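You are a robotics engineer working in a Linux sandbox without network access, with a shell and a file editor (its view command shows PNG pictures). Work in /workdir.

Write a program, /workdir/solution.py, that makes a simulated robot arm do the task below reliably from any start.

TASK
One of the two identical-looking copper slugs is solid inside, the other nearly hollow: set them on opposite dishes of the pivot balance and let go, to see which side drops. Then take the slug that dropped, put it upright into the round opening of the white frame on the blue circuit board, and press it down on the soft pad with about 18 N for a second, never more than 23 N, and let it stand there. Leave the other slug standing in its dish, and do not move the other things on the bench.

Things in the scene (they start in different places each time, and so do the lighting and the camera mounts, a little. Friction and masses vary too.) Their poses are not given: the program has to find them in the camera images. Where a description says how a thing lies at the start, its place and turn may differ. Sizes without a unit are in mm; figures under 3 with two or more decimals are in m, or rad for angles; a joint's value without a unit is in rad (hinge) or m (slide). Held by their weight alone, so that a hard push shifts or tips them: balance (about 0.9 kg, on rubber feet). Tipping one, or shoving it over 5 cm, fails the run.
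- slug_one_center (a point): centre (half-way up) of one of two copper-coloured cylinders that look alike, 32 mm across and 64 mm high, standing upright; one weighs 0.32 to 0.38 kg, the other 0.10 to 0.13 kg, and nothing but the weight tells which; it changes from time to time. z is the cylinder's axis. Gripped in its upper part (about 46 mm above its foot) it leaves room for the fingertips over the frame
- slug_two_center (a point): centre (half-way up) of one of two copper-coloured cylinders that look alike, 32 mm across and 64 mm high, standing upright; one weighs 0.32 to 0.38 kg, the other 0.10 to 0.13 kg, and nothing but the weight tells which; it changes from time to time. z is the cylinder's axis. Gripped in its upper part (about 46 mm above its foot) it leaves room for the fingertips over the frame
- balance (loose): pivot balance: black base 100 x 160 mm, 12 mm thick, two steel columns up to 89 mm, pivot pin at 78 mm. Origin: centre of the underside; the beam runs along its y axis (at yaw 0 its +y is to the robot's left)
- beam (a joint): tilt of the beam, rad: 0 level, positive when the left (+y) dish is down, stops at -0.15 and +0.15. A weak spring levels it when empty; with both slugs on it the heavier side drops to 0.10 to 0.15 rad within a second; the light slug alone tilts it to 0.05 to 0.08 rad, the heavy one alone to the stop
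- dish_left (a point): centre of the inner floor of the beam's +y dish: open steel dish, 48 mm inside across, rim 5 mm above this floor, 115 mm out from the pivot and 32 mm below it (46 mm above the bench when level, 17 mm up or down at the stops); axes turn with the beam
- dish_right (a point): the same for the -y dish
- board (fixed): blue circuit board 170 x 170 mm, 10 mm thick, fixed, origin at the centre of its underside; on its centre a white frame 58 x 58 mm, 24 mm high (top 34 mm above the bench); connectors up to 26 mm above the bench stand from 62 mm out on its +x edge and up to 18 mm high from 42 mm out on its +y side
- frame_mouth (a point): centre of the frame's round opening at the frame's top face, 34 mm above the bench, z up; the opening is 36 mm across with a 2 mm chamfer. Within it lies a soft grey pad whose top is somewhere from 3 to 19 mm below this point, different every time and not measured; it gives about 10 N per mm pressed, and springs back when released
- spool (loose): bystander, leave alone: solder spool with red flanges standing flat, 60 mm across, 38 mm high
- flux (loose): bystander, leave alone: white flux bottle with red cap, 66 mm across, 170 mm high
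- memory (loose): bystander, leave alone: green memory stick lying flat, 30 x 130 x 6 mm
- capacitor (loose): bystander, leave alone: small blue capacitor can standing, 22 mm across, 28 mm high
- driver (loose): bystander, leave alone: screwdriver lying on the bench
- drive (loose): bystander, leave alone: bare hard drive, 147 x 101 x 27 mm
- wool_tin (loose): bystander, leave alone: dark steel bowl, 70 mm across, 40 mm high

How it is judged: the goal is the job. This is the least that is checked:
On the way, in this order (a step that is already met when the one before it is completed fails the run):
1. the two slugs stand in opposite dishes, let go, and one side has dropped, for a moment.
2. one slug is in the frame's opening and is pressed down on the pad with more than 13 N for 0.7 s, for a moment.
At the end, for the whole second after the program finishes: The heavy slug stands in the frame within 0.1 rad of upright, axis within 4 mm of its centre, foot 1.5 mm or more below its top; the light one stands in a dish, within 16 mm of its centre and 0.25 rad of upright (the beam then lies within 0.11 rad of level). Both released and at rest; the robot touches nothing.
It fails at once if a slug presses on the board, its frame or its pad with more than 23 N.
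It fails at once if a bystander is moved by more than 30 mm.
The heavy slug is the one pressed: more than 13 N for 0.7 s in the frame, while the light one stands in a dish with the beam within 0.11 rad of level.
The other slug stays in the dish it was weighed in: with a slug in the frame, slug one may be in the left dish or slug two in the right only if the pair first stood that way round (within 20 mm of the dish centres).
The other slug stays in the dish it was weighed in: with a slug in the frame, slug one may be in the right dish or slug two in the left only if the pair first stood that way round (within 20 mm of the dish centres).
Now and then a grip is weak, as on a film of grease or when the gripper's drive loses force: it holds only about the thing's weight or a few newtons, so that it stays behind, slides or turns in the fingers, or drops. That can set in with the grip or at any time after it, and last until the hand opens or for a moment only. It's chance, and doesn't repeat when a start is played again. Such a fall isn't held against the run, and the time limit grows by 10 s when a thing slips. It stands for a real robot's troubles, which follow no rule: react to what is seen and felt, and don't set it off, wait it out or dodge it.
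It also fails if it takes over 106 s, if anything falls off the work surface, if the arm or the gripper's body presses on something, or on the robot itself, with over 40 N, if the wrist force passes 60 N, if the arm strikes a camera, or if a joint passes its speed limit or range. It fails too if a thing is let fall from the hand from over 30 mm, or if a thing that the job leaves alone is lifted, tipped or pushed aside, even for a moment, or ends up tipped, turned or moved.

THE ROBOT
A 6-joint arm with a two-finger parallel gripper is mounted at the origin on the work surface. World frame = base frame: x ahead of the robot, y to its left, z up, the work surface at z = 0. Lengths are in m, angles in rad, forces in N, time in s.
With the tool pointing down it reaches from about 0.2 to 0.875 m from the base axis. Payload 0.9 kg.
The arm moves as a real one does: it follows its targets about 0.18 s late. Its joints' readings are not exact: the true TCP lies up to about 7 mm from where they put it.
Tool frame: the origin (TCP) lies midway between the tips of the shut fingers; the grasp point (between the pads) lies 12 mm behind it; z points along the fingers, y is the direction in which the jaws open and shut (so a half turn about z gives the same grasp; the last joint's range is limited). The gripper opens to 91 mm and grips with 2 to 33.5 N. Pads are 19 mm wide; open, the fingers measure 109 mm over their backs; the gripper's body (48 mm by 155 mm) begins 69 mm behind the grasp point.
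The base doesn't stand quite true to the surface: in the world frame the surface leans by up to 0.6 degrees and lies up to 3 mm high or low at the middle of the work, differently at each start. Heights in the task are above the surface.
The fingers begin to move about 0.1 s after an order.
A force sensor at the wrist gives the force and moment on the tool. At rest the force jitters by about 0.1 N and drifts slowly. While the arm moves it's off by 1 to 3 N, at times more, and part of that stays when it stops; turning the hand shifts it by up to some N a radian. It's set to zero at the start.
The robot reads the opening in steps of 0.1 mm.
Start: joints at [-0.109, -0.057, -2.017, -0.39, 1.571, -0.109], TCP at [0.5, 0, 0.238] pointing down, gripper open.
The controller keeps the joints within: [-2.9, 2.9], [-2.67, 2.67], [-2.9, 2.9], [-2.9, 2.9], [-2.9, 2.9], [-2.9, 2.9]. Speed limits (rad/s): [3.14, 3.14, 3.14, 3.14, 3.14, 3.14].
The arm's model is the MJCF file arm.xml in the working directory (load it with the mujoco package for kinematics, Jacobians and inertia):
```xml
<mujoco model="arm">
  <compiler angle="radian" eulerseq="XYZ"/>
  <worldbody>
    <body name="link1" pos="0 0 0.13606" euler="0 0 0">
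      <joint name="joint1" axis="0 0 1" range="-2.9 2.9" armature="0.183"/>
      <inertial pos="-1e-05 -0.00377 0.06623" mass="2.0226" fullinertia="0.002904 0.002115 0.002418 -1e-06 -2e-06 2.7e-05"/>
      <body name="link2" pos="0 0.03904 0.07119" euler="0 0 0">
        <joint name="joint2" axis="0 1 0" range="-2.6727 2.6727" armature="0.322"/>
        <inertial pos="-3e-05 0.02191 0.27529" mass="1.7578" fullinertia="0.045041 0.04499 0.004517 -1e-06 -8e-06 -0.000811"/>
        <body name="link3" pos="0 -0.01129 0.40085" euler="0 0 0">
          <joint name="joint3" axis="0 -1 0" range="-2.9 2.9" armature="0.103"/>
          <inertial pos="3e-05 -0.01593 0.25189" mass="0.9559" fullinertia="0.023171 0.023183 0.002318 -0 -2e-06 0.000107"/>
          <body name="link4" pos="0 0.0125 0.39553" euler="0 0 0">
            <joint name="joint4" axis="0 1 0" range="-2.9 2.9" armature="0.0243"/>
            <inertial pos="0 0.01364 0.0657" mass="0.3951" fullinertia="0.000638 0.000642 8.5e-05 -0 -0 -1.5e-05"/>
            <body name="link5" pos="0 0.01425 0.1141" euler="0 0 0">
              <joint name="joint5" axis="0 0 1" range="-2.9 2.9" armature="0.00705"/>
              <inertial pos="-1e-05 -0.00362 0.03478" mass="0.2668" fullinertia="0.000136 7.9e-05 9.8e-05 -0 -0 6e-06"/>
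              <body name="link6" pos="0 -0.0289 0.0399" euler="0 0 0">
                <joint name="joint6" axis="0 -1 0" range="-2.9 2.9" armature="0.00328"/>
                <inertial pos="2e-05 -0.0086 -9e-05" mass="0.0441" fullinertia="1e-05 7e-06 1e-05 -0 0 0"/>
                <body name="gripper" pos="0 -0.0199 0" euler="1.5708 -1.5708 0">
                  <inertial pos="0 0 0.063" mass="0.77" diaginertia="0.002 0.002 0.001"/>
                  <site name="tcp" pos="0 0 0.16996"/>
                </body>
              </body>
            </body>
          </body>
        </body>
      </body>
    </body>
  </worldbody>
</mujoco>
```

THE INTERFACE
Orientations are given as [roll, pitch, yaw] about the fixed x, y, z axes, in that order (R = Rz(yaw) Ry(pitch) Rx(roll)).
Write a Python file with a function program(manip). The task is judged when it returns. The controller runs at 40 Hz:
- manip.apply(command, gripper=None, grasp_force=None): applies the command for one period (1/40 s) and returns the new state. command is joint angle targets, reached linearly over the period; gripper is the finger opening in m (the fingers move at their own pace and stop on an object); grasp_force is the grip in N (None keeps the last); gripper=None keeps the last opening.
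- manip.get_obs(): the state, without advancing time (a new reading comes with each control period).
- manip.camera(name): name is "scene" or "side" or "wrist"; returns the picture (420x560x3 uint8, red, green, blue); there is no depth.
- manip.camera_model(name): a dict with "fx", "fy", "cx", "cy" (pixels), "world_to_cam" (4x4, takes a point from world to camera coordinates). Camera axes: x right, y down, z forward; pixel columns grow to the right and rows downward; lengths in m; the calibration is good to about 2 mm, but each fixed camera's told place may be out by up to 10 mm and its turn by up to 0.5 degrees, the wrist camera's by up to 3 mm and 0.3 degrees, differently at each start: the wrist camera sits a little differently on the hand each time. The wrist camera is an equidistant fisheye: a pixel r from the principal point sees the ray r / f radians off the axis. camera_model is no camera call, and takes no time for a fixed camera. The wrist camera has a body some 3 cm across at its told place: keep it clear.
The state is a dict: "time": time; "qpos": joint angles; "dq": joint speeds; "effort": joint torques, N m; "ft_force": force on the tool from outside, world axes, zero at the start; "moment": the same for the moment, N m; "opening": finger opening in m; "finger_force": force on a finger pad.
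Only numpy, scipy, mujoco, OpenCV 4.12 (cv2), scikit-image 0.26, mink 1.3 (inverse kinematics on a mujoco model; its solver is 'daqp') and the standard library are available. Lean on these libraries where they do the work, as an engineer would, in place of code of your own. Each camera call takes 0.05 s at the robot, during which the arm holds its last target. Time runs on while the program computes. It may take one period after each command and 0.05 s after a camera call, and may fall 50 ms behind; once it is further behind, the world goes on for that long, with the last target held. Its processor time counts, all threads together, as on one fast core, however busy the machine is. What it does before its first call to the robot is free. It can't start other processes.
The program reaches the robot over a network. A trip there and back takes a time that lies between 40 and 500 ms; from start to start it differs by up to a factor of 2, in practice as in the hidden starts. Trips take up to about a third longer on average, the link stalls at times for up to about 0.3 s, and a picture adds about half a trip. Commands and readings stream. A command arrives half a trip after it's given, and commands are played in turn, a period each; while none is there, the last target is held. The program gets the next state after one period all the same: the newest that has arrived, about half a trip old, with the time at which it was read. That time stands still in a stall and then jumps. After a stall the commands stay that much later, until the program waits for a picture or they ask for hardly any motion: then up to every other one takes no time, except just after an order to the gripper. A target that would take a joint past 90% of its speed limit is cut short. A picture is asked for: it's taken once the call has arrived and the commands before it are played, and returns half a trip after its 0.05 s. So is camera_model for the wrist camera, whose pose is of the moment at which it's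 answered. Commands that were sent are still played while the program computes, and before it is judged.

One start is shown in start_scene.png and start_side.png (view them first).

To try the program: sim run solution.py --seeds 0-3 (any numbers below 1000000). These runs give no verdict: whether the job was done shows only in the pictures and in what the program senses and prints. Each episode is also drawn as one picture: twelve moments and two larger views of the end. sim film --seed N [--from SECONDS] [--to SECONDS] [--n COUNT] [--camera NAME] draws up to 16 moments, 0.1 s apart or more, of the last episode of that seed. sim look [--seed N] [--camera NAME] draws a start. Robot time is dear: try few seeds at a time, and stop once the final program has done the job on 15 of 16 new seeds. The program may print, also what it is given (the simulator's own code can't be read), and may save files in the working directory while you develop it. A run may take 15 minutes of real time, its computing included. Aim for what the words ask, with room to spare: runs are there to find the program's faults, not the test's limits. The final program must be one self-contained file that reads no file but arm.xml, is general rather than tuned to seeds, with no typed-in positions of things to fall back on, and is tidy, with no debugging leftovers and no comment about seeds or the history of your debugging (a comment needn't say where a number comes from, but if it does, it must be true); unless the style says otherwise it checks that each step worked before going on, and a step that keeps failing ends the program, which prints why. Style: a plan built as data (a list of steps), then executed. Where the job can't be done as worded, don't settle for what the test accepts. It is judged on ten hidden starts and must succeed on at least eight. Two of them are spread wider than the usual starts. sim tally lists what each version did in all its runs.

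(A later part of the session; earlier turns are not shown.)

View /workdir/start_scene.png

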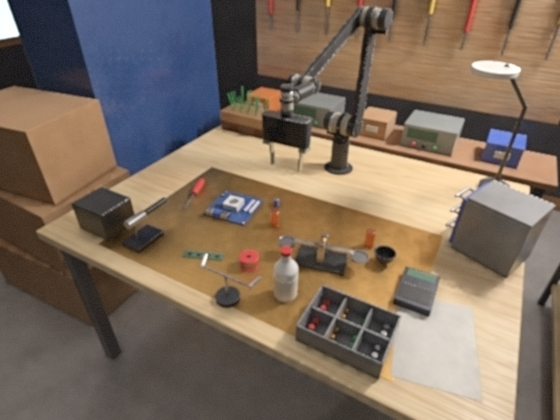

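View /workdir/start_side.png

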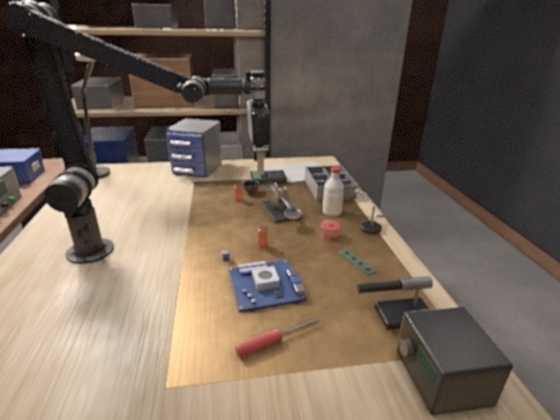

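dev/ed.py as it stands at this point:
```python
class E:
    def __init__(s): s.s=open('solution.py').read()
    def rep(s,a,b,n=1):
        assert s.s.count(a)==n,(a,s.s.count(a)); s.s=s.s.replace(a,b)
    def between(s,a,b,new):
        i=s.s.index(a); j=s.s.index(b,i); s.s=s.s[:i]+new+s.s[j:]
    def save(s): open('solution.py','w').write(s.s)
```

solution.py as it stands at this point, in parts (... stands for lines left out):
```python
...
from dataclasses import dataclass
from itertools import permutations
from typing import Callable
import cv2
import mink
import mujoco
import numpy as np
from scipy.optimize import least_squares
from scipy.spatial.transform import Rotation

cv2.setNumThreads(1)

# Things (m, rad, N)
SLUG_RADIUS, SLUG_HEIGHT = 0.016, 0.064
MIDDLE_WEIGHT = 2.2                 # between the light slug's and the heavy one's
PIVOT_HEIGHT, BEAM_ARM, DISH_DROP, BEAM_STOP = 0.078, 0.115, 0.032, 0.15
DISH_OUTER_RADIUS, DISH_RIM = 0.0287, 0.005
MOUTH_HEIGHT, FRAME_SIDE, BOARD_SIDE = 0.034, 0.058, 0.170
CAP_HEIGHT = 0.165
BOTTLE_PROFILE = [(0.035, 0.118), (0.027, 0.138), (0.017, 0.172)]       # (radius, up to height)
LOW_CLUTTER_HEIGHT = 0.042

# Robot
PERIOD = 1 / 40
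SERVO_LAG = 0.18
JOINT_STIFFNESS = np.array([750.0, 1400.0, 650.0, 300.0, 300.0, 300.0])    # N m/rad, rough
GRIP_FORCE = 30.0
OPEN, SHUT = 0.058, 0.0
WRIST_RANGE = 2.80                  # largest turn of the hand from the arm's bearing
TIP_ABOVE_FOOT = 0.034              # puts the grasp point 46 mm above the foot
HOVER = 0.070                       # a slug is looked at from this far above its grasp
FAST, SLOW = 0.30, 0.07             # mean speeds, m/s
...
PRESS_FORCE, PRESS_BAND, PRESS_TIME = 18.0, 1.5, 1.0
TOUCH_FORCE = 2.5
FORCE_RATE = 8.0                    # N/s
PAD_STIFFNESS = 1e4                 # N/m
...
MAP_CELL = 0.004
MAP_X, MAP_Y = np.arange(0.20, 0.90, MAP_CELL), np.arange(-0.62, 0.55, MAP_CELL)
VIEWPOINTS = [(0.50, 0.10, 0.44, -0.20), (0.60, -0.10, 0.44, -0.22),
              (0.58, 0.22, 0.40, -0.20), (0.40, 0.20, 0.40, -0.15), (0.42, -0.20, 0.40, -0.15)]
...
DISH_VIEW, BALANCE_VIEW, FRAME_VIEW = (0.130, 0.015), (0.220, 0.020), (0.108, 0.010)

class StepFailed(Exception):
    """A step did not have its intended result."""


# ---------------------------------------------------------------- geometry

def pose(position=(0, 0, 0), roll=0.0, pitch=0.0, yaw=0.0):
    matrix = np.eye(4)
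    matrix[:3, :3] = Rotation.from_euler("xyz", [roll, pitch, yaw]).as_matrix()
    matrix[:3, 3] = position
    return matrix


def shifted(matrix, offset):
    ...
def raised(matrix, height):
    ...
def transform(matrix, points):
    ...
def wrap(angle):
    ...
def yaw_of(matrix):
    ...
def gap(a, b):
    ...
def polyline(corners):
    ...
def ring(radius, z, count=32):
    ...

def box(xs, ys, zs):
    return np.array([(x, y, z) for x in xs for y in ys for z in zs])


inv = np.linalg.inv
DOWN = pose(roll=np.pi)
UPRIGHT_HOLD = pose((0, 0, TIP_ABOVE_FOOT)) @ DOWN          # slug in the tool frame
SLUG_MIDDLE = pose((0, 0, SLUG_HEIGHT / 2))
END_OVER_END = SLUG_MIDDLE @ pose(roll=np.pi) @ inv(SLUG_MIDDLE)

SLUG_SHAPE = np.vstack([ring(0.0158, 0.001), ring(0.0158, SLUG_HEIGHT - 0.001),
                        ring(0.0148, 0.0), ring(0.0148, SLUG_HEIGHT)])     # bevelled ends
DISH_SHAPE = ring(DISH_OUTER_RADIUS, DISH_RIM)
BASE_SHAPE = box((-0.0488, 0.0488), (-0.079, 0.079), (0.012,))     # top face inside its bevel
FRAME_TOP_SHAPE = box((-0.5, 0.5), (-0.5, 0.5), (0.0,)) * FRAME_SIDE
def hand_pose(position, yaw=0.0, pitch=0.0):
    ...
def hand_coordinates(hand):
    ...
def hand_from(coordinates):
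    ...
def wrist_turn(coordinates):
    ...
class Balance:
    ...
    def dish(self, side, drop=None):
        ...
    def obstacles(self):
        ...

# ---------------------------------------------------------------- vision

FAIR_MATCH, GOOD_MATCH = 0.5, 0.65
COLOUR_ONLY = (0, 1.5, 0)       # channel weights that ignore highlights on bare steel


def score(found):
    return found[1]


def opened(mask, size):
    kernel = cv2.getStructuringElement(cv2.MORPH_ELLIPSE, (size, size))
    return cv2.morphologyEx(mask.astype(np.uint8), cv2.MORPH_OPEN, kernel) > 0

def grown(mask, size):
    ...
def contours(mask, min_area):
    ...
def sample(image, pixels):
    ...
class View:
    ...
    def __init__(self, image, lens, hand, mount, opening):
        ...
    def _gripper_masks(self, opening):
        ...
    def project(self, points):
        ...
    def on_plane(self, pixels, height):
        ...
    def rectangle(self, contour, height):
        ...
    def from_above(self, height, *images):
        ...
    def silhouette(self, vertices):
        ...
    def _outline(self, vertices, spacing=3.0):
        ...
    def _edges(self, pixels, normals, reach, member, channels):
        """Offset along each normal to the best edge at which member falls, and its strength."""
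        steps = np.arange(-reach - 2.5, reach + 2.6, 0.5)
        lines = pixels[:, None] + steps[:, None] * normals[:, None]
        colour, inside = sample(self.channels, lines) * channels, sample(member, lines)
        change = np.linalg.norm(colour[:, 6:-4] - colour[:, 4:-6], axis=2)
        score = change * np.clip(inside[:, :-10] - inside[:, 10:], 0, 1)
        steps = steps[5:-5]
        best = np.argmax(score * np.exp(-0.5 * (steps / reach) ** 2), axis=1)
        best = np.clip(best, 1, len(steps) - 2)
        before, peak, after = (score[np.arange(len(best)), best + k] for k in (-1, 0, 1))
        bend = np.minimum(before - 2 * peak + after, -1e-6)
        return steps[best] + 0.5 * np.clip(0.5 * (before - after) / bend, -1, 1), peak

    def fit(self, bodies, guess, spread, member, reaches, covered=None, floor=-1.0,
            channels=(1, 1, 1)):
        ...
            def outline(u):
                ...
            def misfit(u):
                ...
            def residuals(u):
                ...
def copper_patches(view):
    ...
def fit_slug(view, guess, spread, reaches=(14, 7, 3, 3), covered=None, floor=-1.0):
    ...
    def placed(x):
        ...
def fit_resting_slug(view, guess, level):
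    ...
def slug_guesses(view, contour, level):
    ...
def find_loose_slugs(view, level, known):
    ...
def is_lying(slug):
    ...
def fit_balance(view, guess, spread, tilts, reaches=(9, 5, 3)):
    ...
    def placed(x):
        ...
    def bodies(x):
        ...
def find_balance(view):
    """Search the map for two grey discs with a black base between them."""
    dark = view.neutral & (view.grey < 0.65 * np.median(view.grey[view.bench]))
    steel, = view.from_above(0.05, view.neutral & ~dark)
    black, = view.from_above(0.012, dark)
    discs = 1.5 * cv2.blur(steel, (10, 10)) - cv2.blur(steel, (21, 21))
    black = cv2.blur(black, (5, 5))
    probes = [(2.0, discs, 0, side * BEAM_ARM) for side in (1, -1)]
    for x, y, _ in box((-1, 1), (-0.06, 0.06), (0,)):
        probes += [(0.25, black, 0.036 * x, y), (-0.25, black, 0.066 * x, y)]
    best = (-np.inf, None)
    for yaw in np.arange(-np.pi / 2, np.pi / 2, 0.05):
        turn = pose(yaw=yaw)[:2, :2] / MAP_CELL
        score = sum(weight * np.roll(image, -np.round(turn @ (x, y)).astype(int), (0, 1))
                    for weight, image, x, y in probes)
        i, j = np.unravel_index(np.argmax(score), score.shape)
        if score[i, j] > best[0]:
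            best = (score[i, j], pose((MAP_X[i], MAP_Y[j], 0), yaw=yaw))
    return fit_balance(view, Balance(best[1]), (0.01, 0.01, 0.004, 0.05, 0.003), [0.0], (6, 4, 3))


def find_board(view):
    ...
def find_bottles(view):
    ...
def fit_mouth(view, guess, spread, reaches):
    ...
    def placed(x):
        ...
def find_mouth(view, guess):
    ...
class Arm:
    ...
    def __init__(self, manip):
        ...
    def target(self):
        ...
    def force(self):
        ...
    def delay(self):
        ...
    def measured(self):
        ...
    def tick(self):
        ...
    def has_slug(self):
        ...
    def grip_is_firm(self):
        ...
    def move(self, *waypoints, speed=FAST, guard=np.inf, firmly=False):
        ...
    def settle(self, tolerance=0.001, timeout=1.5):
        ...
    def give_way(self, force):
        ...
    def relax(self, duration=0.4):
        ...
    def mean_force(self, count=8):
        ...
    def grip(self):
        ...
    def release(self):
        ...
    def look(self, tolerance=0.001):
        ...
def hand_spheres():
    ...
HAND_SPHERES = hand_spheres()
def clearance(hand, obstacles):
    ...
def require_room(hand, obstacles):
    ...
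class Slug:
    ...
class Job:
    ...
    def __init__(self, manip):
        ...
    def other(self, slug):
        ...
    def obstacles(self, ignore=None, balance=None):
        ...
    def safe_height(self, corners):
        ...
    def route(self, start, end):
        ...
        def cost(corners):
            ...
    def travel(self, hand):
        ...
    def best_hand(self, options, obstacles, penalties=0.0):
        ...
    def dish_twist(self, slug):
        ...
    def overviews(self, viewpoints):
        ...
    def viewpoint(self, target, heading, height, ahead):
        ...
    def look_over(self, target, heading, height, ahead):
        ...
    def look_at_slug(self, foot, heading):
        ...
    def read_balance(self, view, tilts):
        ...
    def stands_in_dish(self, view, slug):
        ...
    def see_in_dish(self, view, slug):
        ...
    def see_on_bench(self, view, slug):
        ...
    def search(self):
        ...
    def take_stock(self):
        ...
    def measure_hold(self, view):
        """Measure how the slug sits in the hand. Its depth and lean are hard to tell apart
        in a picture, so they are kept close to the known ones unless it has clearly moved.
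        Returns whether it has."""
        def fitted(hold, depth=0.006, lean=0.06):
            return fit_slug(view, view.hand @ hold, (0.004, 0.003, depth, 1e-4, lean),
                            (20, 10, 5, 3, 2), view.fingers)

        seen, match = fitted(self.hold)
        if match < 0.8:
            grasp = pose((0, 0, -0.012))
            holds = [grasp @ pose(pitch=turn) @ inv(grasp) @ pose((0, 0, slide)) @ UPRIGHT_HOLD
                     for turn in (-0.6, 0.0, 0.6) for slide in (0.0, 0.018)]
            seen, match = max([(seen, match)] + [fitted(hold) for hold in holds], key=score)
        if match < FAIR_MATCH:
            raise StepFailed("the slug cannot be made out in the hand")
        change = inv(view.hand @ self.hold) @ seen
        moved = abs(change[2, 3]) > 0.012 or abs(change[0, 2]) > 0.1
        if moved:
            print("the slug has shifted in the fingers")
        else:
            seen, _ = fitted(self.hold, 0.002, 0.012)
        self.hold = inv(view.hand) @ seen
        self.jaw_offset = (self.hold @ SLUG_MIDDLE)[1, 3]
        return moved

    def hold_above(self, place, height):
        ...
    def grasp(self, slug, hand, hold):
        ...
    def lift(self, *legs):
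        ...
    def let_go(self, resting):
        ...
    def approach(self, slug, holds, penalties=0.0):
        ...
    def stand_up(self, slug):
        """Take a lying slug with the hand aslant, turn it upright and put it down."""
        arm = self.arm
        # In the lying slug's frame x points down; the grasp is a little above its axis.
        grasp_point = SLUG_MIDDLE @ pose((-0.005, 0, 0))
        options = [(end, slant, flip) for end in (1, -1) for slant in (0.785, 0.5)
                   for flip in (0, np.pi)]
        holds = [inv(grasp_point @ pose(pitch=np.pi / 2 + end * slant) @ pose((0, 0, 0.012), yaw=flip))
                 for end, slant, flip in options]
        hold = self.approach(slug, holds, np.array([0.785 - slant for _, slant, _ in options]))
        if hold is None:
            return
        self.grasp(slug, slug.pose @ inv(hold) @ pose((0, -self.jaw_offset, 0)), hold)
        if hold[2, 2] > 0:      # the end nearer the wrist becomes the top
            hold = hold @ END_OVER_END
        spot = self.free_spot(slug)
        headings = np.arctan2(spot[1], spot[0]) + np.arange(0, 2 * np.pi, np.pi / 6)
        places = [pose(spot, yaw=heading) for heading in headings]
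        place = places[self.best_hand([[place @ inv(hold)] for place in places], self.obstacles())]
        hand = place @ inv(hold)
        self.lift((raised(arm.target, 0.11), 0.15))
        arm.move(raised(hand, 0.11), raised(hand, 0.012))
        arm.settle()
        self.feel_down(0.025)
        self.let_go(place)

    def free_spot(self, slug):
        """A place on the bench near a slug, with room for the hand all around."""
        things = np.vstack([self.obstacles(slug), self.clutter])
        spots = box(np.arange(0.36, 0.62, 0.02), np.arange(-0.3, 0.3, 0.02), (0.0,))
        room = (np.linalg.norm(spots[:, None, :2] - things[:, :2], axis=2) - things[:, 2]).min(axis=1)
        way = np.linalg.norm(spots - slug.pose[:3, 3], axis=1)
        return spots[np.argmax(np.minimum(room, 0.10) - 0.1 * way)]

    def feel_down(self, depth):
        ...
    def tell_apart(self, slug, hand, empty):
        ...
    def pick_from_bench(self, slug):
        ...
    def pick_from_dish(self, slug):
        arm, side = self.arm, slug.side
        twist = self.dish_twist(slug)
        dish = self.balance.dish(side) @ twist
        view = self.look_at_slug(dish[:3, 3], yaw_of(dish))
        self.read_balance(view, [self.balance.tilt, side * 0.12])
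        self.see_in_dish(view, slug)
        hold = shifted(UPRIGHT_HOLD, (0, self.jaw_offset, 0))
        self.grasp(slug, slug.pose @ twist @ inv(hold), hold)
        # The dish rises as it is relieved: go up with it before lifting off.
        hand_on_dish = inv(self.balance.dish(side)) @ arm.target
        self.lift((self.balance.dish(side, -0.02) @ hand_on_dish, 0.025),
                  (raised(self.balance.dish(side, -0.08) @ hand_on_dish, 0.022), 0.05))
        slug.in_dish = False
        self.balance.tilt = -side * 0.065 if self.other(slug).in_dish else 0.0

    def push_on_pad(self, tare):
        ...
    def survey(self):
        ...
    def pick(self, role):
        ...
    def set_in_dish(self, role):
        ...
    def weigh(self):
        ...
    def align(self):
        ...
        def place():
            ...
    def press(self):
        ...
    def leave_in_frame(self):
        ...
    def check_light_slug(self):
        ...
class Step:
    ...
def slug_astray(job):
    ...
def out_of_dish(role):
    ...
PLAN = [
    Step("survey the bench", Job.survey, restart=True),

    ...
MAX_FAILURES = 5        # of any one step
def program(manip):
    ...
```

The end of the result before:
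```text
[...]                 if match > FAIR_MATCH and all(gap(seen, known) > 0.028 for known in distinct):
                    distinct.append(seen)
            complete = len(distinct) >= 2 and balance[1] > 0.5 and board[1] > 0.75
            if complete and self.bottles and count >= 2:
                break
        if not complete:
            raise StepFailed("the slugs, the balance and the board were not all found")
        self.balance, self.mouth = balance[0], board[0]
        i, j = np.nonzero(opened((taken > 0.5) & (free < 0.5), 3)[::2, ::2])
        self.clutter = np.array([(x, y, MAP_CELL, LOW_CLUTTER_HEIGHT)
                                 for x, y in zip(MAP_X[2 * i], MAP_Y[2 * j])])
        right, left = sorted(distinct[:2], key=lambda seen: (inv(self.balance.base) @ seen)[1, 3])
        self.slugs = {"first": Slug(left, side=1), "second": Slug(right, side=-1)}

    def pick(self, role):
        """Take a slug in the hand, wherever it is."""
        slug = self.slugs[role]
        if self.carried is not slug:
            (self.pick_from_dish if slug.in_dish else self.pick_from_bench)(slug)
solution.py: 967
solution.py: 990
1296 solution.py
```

```bash
cd /workdir; python - <<'EOF'
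import sys; sys.path.insert(0,'dev')
from ed import E
e=E()
e.rep('''        score = sum(weight * np.roll(image, -np.round(turn @ (x, y)).astype(int), (0, 1))
                    for weight, image, x, y in probes)
        i, j = np.unravel_index(np.argmax(score), score.shape)
        if score[i, j] > best[0]:
            best = (score[i, j], pose(''','''        votes = sum(weight * np.roll(image, -np.round(turn @ (x, y)).astype(int), (0, 1))
                    for weight, image, x, y in probes)
        i, j = np.unravel_index(np.argmax(votes), votes.shape)
        if votes[i, j] > best[0]:
            best = (votes[i, j], pose(''')
e.rep("        score = change *","        strength = change *"); e.rep("np.argmax(score * np.exp","np.argmax(strength * np.exp"); e.rep("(score[np.arange","(strength[np.arange")
e.rep("def score(found):\n","def score(found):\n    \"\"\"The quality of a (result, quality) pair.\"\"\"\n")
e.rep('''        holds = [inv(grasp_point @ pose(pitch=np.pi / 2 + end * slant) @ pose((0, 0, 0.012), yaw=flip))
                 for end, slant, flip in options]
''','''        holds = [inv(grasp_point @ pose(pitch=np.pi / 2 + end * slant, roll=0.0) @ pose(yaw=flip)
                     @ inv(GRASP_POINT)) for end, slant, flip in options]
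'''.replace(", roll=0.0",""))
e.rep("            grasp = pose((0, 0, -0.012))\n","")
e.rep('''            holds = [grasp @ pose(pitch=turn) @ inv(grasp) @ pose((0, 0, slide)) @ UPRIGHT_HOLD
                     for turn''','''            holds = [GRASP_POINT @ pose(pitch=turn) @ inv(GRASP_POINT) @ raised(UPRIGHT_HOLD, slide)
                     for turn''')
e.rep("UPRIGHT_HOLD = pose(","GRASP_POINT = pose((0, 0, -0.012))                          # in the tool frame\nUPRIGHT_HOLD = pose(")
e.rep('''        room = (np.linalg.norm(spots[:, None, :2] - things[:, :2], axis=2) - things[:, 2]).min(axis=1)
''','''        distances = np.linalg.norm(spots[:, None, :2] - things[:, :2], axis=2) - things[:, 2]
        room = distances.min(axis=1)
''')
e.rep("        arm, side = self.arm, slug.side\n        twist = self.dish_twist(slug)\n","        arm, side, twist = self.arm, slug.side, self.dish_twist(slug)\n")
e.rep('''        things = np.vstack([self.obstacles(slug), self.clutter])''','''        things = np.vstack([self.obstacles(slug), self.clutter])''')
e.save()
EOF
grep -o "def [a-z_]*" solution.py | sort | uniq -d; awk 'length>100{print FNR": "$0}' solution.py; sed -n '76,440p' solution.py | wc -l; sed -n '1120,1300p' solution.py
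cat > dev/mix.py <<'EOF'

_p3=program
def program(manip):
    """test harness: wrong identities on purpose, and the camera facing away from the pivot"""
    bh=Job.best_hand
    def best(self,options,obstacles,penalties=0.0):
        if len(options)==22: penalties=penalties+5*(np.arange(22)<11)
        return bh(self,options,obstacles,penalties)
    Job.best_hand=best
    def assign(job):
        job.slugs.update(light=job.slugs['first'],heavy=job.slugs['second']); job.mixed_up=True
    Job.assign=assign
    def unassign(job): job.slugs.pop('heavy'); job.slugs.pop('light')
    Job.unassign=unassign
    PLAN[1:1]=[Step('assign',assign),Step('pick light',Job.pick,('light',),restart=True),Step('un',unassign)]
    _p3(manip)
EOF
python dev/mk.py dev/mix.py; sim run dev/run.py --seeds 3
```

```text
def __init__
def obstacles
def placed
365
        if self.carried is not slug:
            (self.pick_from_dish if slug.in_dish else self.pick_from_bench)(slug)
        self.arm.settle(0.008)

    def set_in_dish(self, role):
        """Lower the slug with its dish to about where the beam will rest, and let go."""
        arm, slug = self.arm, self.slugs[role]
        side, twist = slug.side, self.dish_twist(slug)
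        dish = self.balance.dish(side) @ twist
        view = self.look_over(dish, yaw_of(dish), *DISH_VIEW)
        self.measure_hold(view)
        loaded = self.other(slug).in_dish
        self.read_balance(view, [-side * 0.065, -side * BEAM_STOP] if loaded else [0.0])
        outweighed = side * self.balance.tilt < -0.11       # the other dish is at its stop
        rest = -0.11 if outweighed else 0.10
        dish = self.balance.dish(side) @ twist
        upright = pose(dish[:3, 3], yaw=yaw_of(dish))
        self.hold_above(upright, 0.022)
        hanging = arm.mean_force(4)
        if arm.move(raised(upright, 0.002) @ inv(self.hold), speed=0.03, guard=9.0):
            arm.move(self.balance.dish(side, rest) @ twist @ inv(self.hold), speed=0.025, guard=9.0)
        arm.settle()
        if outweighed and (arm.mean_force(4) - hanging)[2] > 3.8:
            arm.move(raised(arm.target, 0.03), speed=0.03)
            raise StepFailed("the beam is pushed far enough to throw the slug off")
        self.balance.tilt = side * rest
        self.let_go(self.balance.dish(side))
        view = arm.look(0.002)
        self.read_balance(view, [self.balance.tilt])
        self.see_in_dish(view, slug)

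    def weigh(self):
        """Look at the whole balance and see which side has dropped."""
        base = self.balance.base
        view = self.look_over(base, yaw_of(base), *BALANCE_VIEW)
        self.read_balance(view, [-0.125, 0.125])
        for slug in self.slugs.values():
            self.see_in_dish(view, slug)
        tilt = self.balance.tilt
        if abs(tilt) < 0.06:
            raise StepFailed(f"neither side has dropped (tilt {tilt:.3f} rad)")
        heavy = next(slug for slug in self.slugs.values() if slug.side * tilt > 0)
        self.slugs.update(heavy=heavy, light=self.other(heavy))
        print(f"the {'left' if tilt > 0 else 'right'} side dropped, by {abs(tilt):.3f} rad")

    def align(self):
        """Bring the slug upright to just above the opening, measuring both twice."""
        arm = self.arm
        bearing = np.arctan2(self.mouth[1, 3], self.mouth[0, 3])
        turns = np.array([0, 0.4, -0.4, 0.8, -0.8, 1.2, -1.2, 1.57, -1.57])
        places = [pose(self.mouth[:3, 3], yaw=bearing + turn) for turn in turns]
        options = [[place @ inv(UPRIGHT_HOLD), self.viewpoint(place, yaw_of(place), *FRAME_VIEW)]
                   for place in places]
        heading = bearing + turns[self.best_hand(options, self.obstacles(), 0.4 * np.abs(turns))]

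        def place():
            return pose(self.mouth[:3, 3], yaw=heading)

        view = self.look_over(self.mouth, heading, *FRAME_VIEW)
        self.measure_hold(view)
        mouth, support = find_mouth(view, self.mouth)
        if support < 0.6:
            raise StepFailed("the frame was not found on the board")
        self.mouth = mouth
        arm.move(raised(place(), 0.025) @ inv(self.hold))
        view = self.hold_above(place(), 0.012)
        mouth, support = fit_mouth(view, self.mouth, (0.001, 0.001, 0.0005, 0.01), (4, 2, 2))
        if support > 0.5:
            self.mouth = mouth
        arm.move(raised(place(), 0.005) @ inv(self.hold), speed=0.02)
        arm.settle(0.0005)

    def press(self):
        """Press the slug on the pad; if it slides in the fingers, take hold of it anew."""
        arm = self.arm
        entry = arm.target
        tare = arm.mean_force()     # with the slug hanging, so the change is the load on the pad
        for _ in range(3):
            pressed = self.push_on_pad(tare)
            arm.relax()
            if pressed:
                arm.move(raised(arm.target, 0.002))
                arm.settle(0.0005, 0.4)
                return
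            print("the slug slid while being pressed: gripping it anew")
            arm.release()
            arm.move(raised(entry, self.mouth[2, 3] + 0.020 - entry[2, 3]), speed=0.03)
            arm.settle()
            arm.grip()
            if not arm.holding:
                raise StepFailed("the fingers closed on nothing")
        raise StepFailed("the pressing force could not be held")

    def leave_in_frame(self):
        """Let go, and see that the slug stands in the opening."""
        arm = self.arm
        self.let_go(arm.measured() @ self.hold)
        view = arm.look()
        guess = pose(self.mouth[:3, 3] - (0, 0, 0.01))
        seen, match = fit_slug(view, guess, (0.004, 0.004, 0.01, 0.01, 0.01),
                                 floor=self.mouth[2, 3])
        if match < GOOD_MATCH or gap(seen, self.mouth) > 0.004:
            self.astray = True
            raise StepFailed("the slug is not standing in the opening")
        print(f"the heavy slug stands {1000 * gap(seen, self.mouth):.1f} mm from the centre")

    def check_light_slug(self):
        slug = self.slugs["light"]
        base = self.balance.base
        view = self.look_over(base, yaw_of(base), *BALANCE_VIEW)
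        self.read_balance(view, [slug.side * 0.065])
        self.see_in_dish(view, slug)
        if not 0 < slug.side * self.balance.tilt < 0.11:
            raise StepFailed(f"the beam is not as a light slug leaves it ({self.balance.tilt:.3f})")
        offset = gap(slug.pose, self.balance.dish(slug.side))
        print(f"the light slug stands {1000 * offset:.1f} mm from its dish's centre, "
              f"the beam {abs(self.balance.tilt):.3f} rad from level")


@dataclass(frozen=True)
class Step:
    name: str
    action: Callable
    args: tuple = ()
    needed: Callable = lambda job: True     # a step that is not needed is passed over
    restart: bool = False                   # a failure goes back to the last step marked so


def slug_astray(job):
    return job.astray


def out_of_dish(role):
    return lambda job: not job.slugs[role].in_dish


PLAN = [
    Step("survey the bench", Job.survey, restart=True),

    Step("find the slugs again", Job.search, needed=slug_astray, restart=True),
    Step("pick up the first slug", Job.pick, ("first",), out_of_dish("first")),
    Step("set it in the left dish", Job.set_in_dish, ("first",), out_of_dish("first")),
    Step("pick up the second slug", Job.pick, ("second",), out_of_dish("second")),
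    Step("set it in the right dish", Job.set_in_dish, ("second",), out_of_dish("second")),
    Step("see which side dropped", Job.weigh),

    Step("find the slugs again", Job.search, needed=slug_astray, restart=True),
    Step("pick up the light slug", Job.pick, ("light",), out_of_dish("light")),
    Step("put it back in its dish", Job.set_in_dish, ("light",), out_of_dish("light")),
    Step("pick up the slug that dropped", Job.pick, ("heavy",)),
    Step("hold it over the opening", Job.align),
    Step("press it on the pad", Job.press),
    Step("let it stand in the frame", Job.leave_in_frame),
    Step("check the slug left in its dish", Job.check_light_slug),
]
MAX_FAILURES = 5        # of any one step


def program(manip):
    job = Job(manip)
    failures = [0] * len(PLAN)
    index = 0
    while index < len(PLAN):
        step = PLAN[index]
        try:
            if step.needed(job):
                step.action(job, *step.args)
                print(f"{job.arm.state['time']:5.1f} s  done: {step.name}")
            index += 1
        except StepFailed as why:
            print(f"{job.arm.state['time']:5.1f} s  failed to {step.name}: {why}")
            failures[index] += 1
            if failures[index] == MAX_FAILURES:
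                print(f"giving up: could not {step.name}")
                return
            job.take_stock()
            while not PLAN[index].restart:
                index -= 1
seed 3: ran (74.49 s, 0.62 s of it while the program computed)
  peaks (forces smoothed over 0.04 s; joint_speed as a share of its limit): {'wrist_N': 14.58, 'joint_speed': 0.73}
  printed:
      3.3 s  done: survey the bench
      3.3 s  done: assign
     14.2 s  failed to pick light: that was the other slug
     19.0 s  done: pick light
     19.0 s  done: un
     19.0 s  done: pick up the first slug
     27.0 s  done: set it in the left dish
     32.4 s  done: pick up the second slug
     41.1 s  done: set it in the right dish
    the right side dropped, by 0.141 rad
     42.9 s  done: see which side dropped
     49.0 s  failed to pick up the slug that dropped: the grip went weak
     53.7 s  done: pick up the slug that dropped
     58.9 s  done: hold it over the opening
    pressed with 18.2 N
     68.9 s  done: press it on the pad
    the heavy slug stands 1.0 mm from the centre
     70.8 s  done: let it stand in the frame
    the light slug stands 1.1 mm from its dish's centre, the beam 0.070 rad from level
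     73.0 s  done: check the slug left in its dish
        3.3 survey (array([542.6, 223.1,  -4.1]), np.float64(0.03), array([ 430.8, -227. ,   34. ]), [[765.3, 95.3]], 2650)
        22.2 measure_hold (array([-0.3,  0.5, 34.3]), np.float64(-0.007))
        23.4 measure_hold (array([ 0.2,  0.5, 33.2]), np.float64(-0.001))
        36.1 measure_hold (array([ 0.1,  0.7, 36.5]), np.float64(0.008))
        37.3 measure_hold (array([-0.1,  0.6, 36.3]), np.float64(0.012))
        56.5 measure_hold (array([-0.4,  1.1, 33.8]), np.float64(0.004))
        58.1 measure_hold (array([ 0.5,  0.9, 32.8]), np.float64(-0.002))
        70.8 leave_in_frame [  0.1  -0.1 -18.1]
    weak [(33.2, 16.8), (47.7, 22.5)]
    saved 16 delay 0.34
seed 3 drawn, picture: /workdir/pics/film_21_3.png
1 run
```

```bash
cd /workdir; python - <<'EOF'
import pickle
for i in range(9,17):
    n=pickle.load(open(f'data/r{i}.pkl','rb'))[4]
    print(i,[float(x[2][1]) for x in n if x[1]=='read_balance'])
EOF
```

```text
9 [0.02, 0.081, 0.044, -0.148, -0.14, -0.143, 0.067]
10 [0.011, 0.157, 0.127, 0.147, 0.154, 0.157, -0.061]
11 [0.013, 0.068, 0.032, -0.159, -0.154, -0.156, -0.162, 0.053]
12 [0.009, 0.065, 0.036, -0.137, -0.129, -0.131, 0.061]
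13 [0.02, 0.164, 0.133, 0.147, 0.131, 0.144, 0.15, 0.15, -0.062]
14 [0.016, 0.16, 0.126, 0.158, 0.149, 0.15, -0.062]
15 [-0.003, 0.057, 0.071, -0.121, -0.133, -0.127, 0.068]
16 [-0.003, 0.059, 0.067, -0.112, -0.141, -0.141, -0.111, 0.07]
```

```bash
cd /workdir; python - <<'EOF'
import sys; sys.path.insert(0,'dev')
from ed import E
e=E()
e.rep("0.0287, 0.005","0.0285, 0.005")
e.rep("        loaded = self.other(slug).in_dish\n","        loaded, last_tilt = self.other(slug).in_dish, self.balance.tilt\n")
e.rep("        outweighed = side * self.balance.tilt < -0.11       # the other dish is at its stop\n","        # With the other dish at its stop, this slug will barely move the beam.\n        outweighed = loaded and side * (last_tilt + self.balance.tilt) / 2 < -0.108\n")
e.rep('''(0.004, 0.004, 0.01, 0.01, 0.01),
                                 floor''','''(0.004, 0.004, 0.01, 0.01, 0.01),
                               floor''')
e.rep('''    def check_light_slug(self):
''','''    def check_light_slug(self):
        """See that the other slug still stands in its dish and weighs as a light one does."""
''')
e.save()
EOF
sim run solution.py --seeds 100-103 | grep -v "done:"
```

```text
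seed 100: ran (61.06 s, 0.46 s of it while the program computed)
  peaks (forces smoothed over 0.04 s; joint_speed as a share of its limit): {'wrist_N': 15.1, 'joint_speed': 0.71}
  printed:
    the left side dropped, by 0.127 rad
    pressed with 18.4 N
    the heavy slug stands 0.6 mm from the centre
    the light slug stands 1.5 mm from its dish's centre, the beam 0.070 rad from level
seed 101: ran (56.23 s, 0.53 s of it while the program computed)
  peaks (forces smoothed over 0.04 s; joint_speed as a share of its limit): {'wrist_N': 15.67, 'joint_speed': 0.7}
  printed:
    the left side dropped, by 0.120 rad
    pressed with 18.6 N
    the heavy slug stands 0.6 mm from the centre
    the light slug stands 0.4 mm from its dish's centre, the beam 0.067 rad from level
seed 102: ran (59.17 s, 0.4 s of it while the program computed)
  peaks (forces smoothed over 0.04 s; joint_speed as a share of its limit): {'wrist_N': 15.15, 'joint_speed': 0.7}
  printed:
    the left side dropped, by 0.132 rad
    pressed with 18.2 N
    the heavy slug stands 0.9 mm from the centre
    the light slug stands 1.8 mm from its dish's centre, the beam 0.059 rad from level
seed 103: ran (56.09 s, 0.44 s of it while the program computed)
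  peaks (forces smoothed over 0.04 s; joint_speed as a share of its limit): {'wrist_N': 14.76, 'joint_speed': 0.7}
  printed:
    the left side dropped, by 0.150 rad
    pressed with 18.3 N
    the heavy slug stands 0.2 mm from the centre
    the light slug stands 3.8 mm from its dish's centre, the beam 0.062 rad from level
seed 100 drawn, picture: /workdir/pics/film_25_100.png
seed 101 drawn, picture: /workdir/pics/film_25_101.png
seed 102 drawn, picture: /workdir/pics/film_25_102.png
seed 103 drawn, picture: /workdir/pics/film_25_103.png
4 run
```

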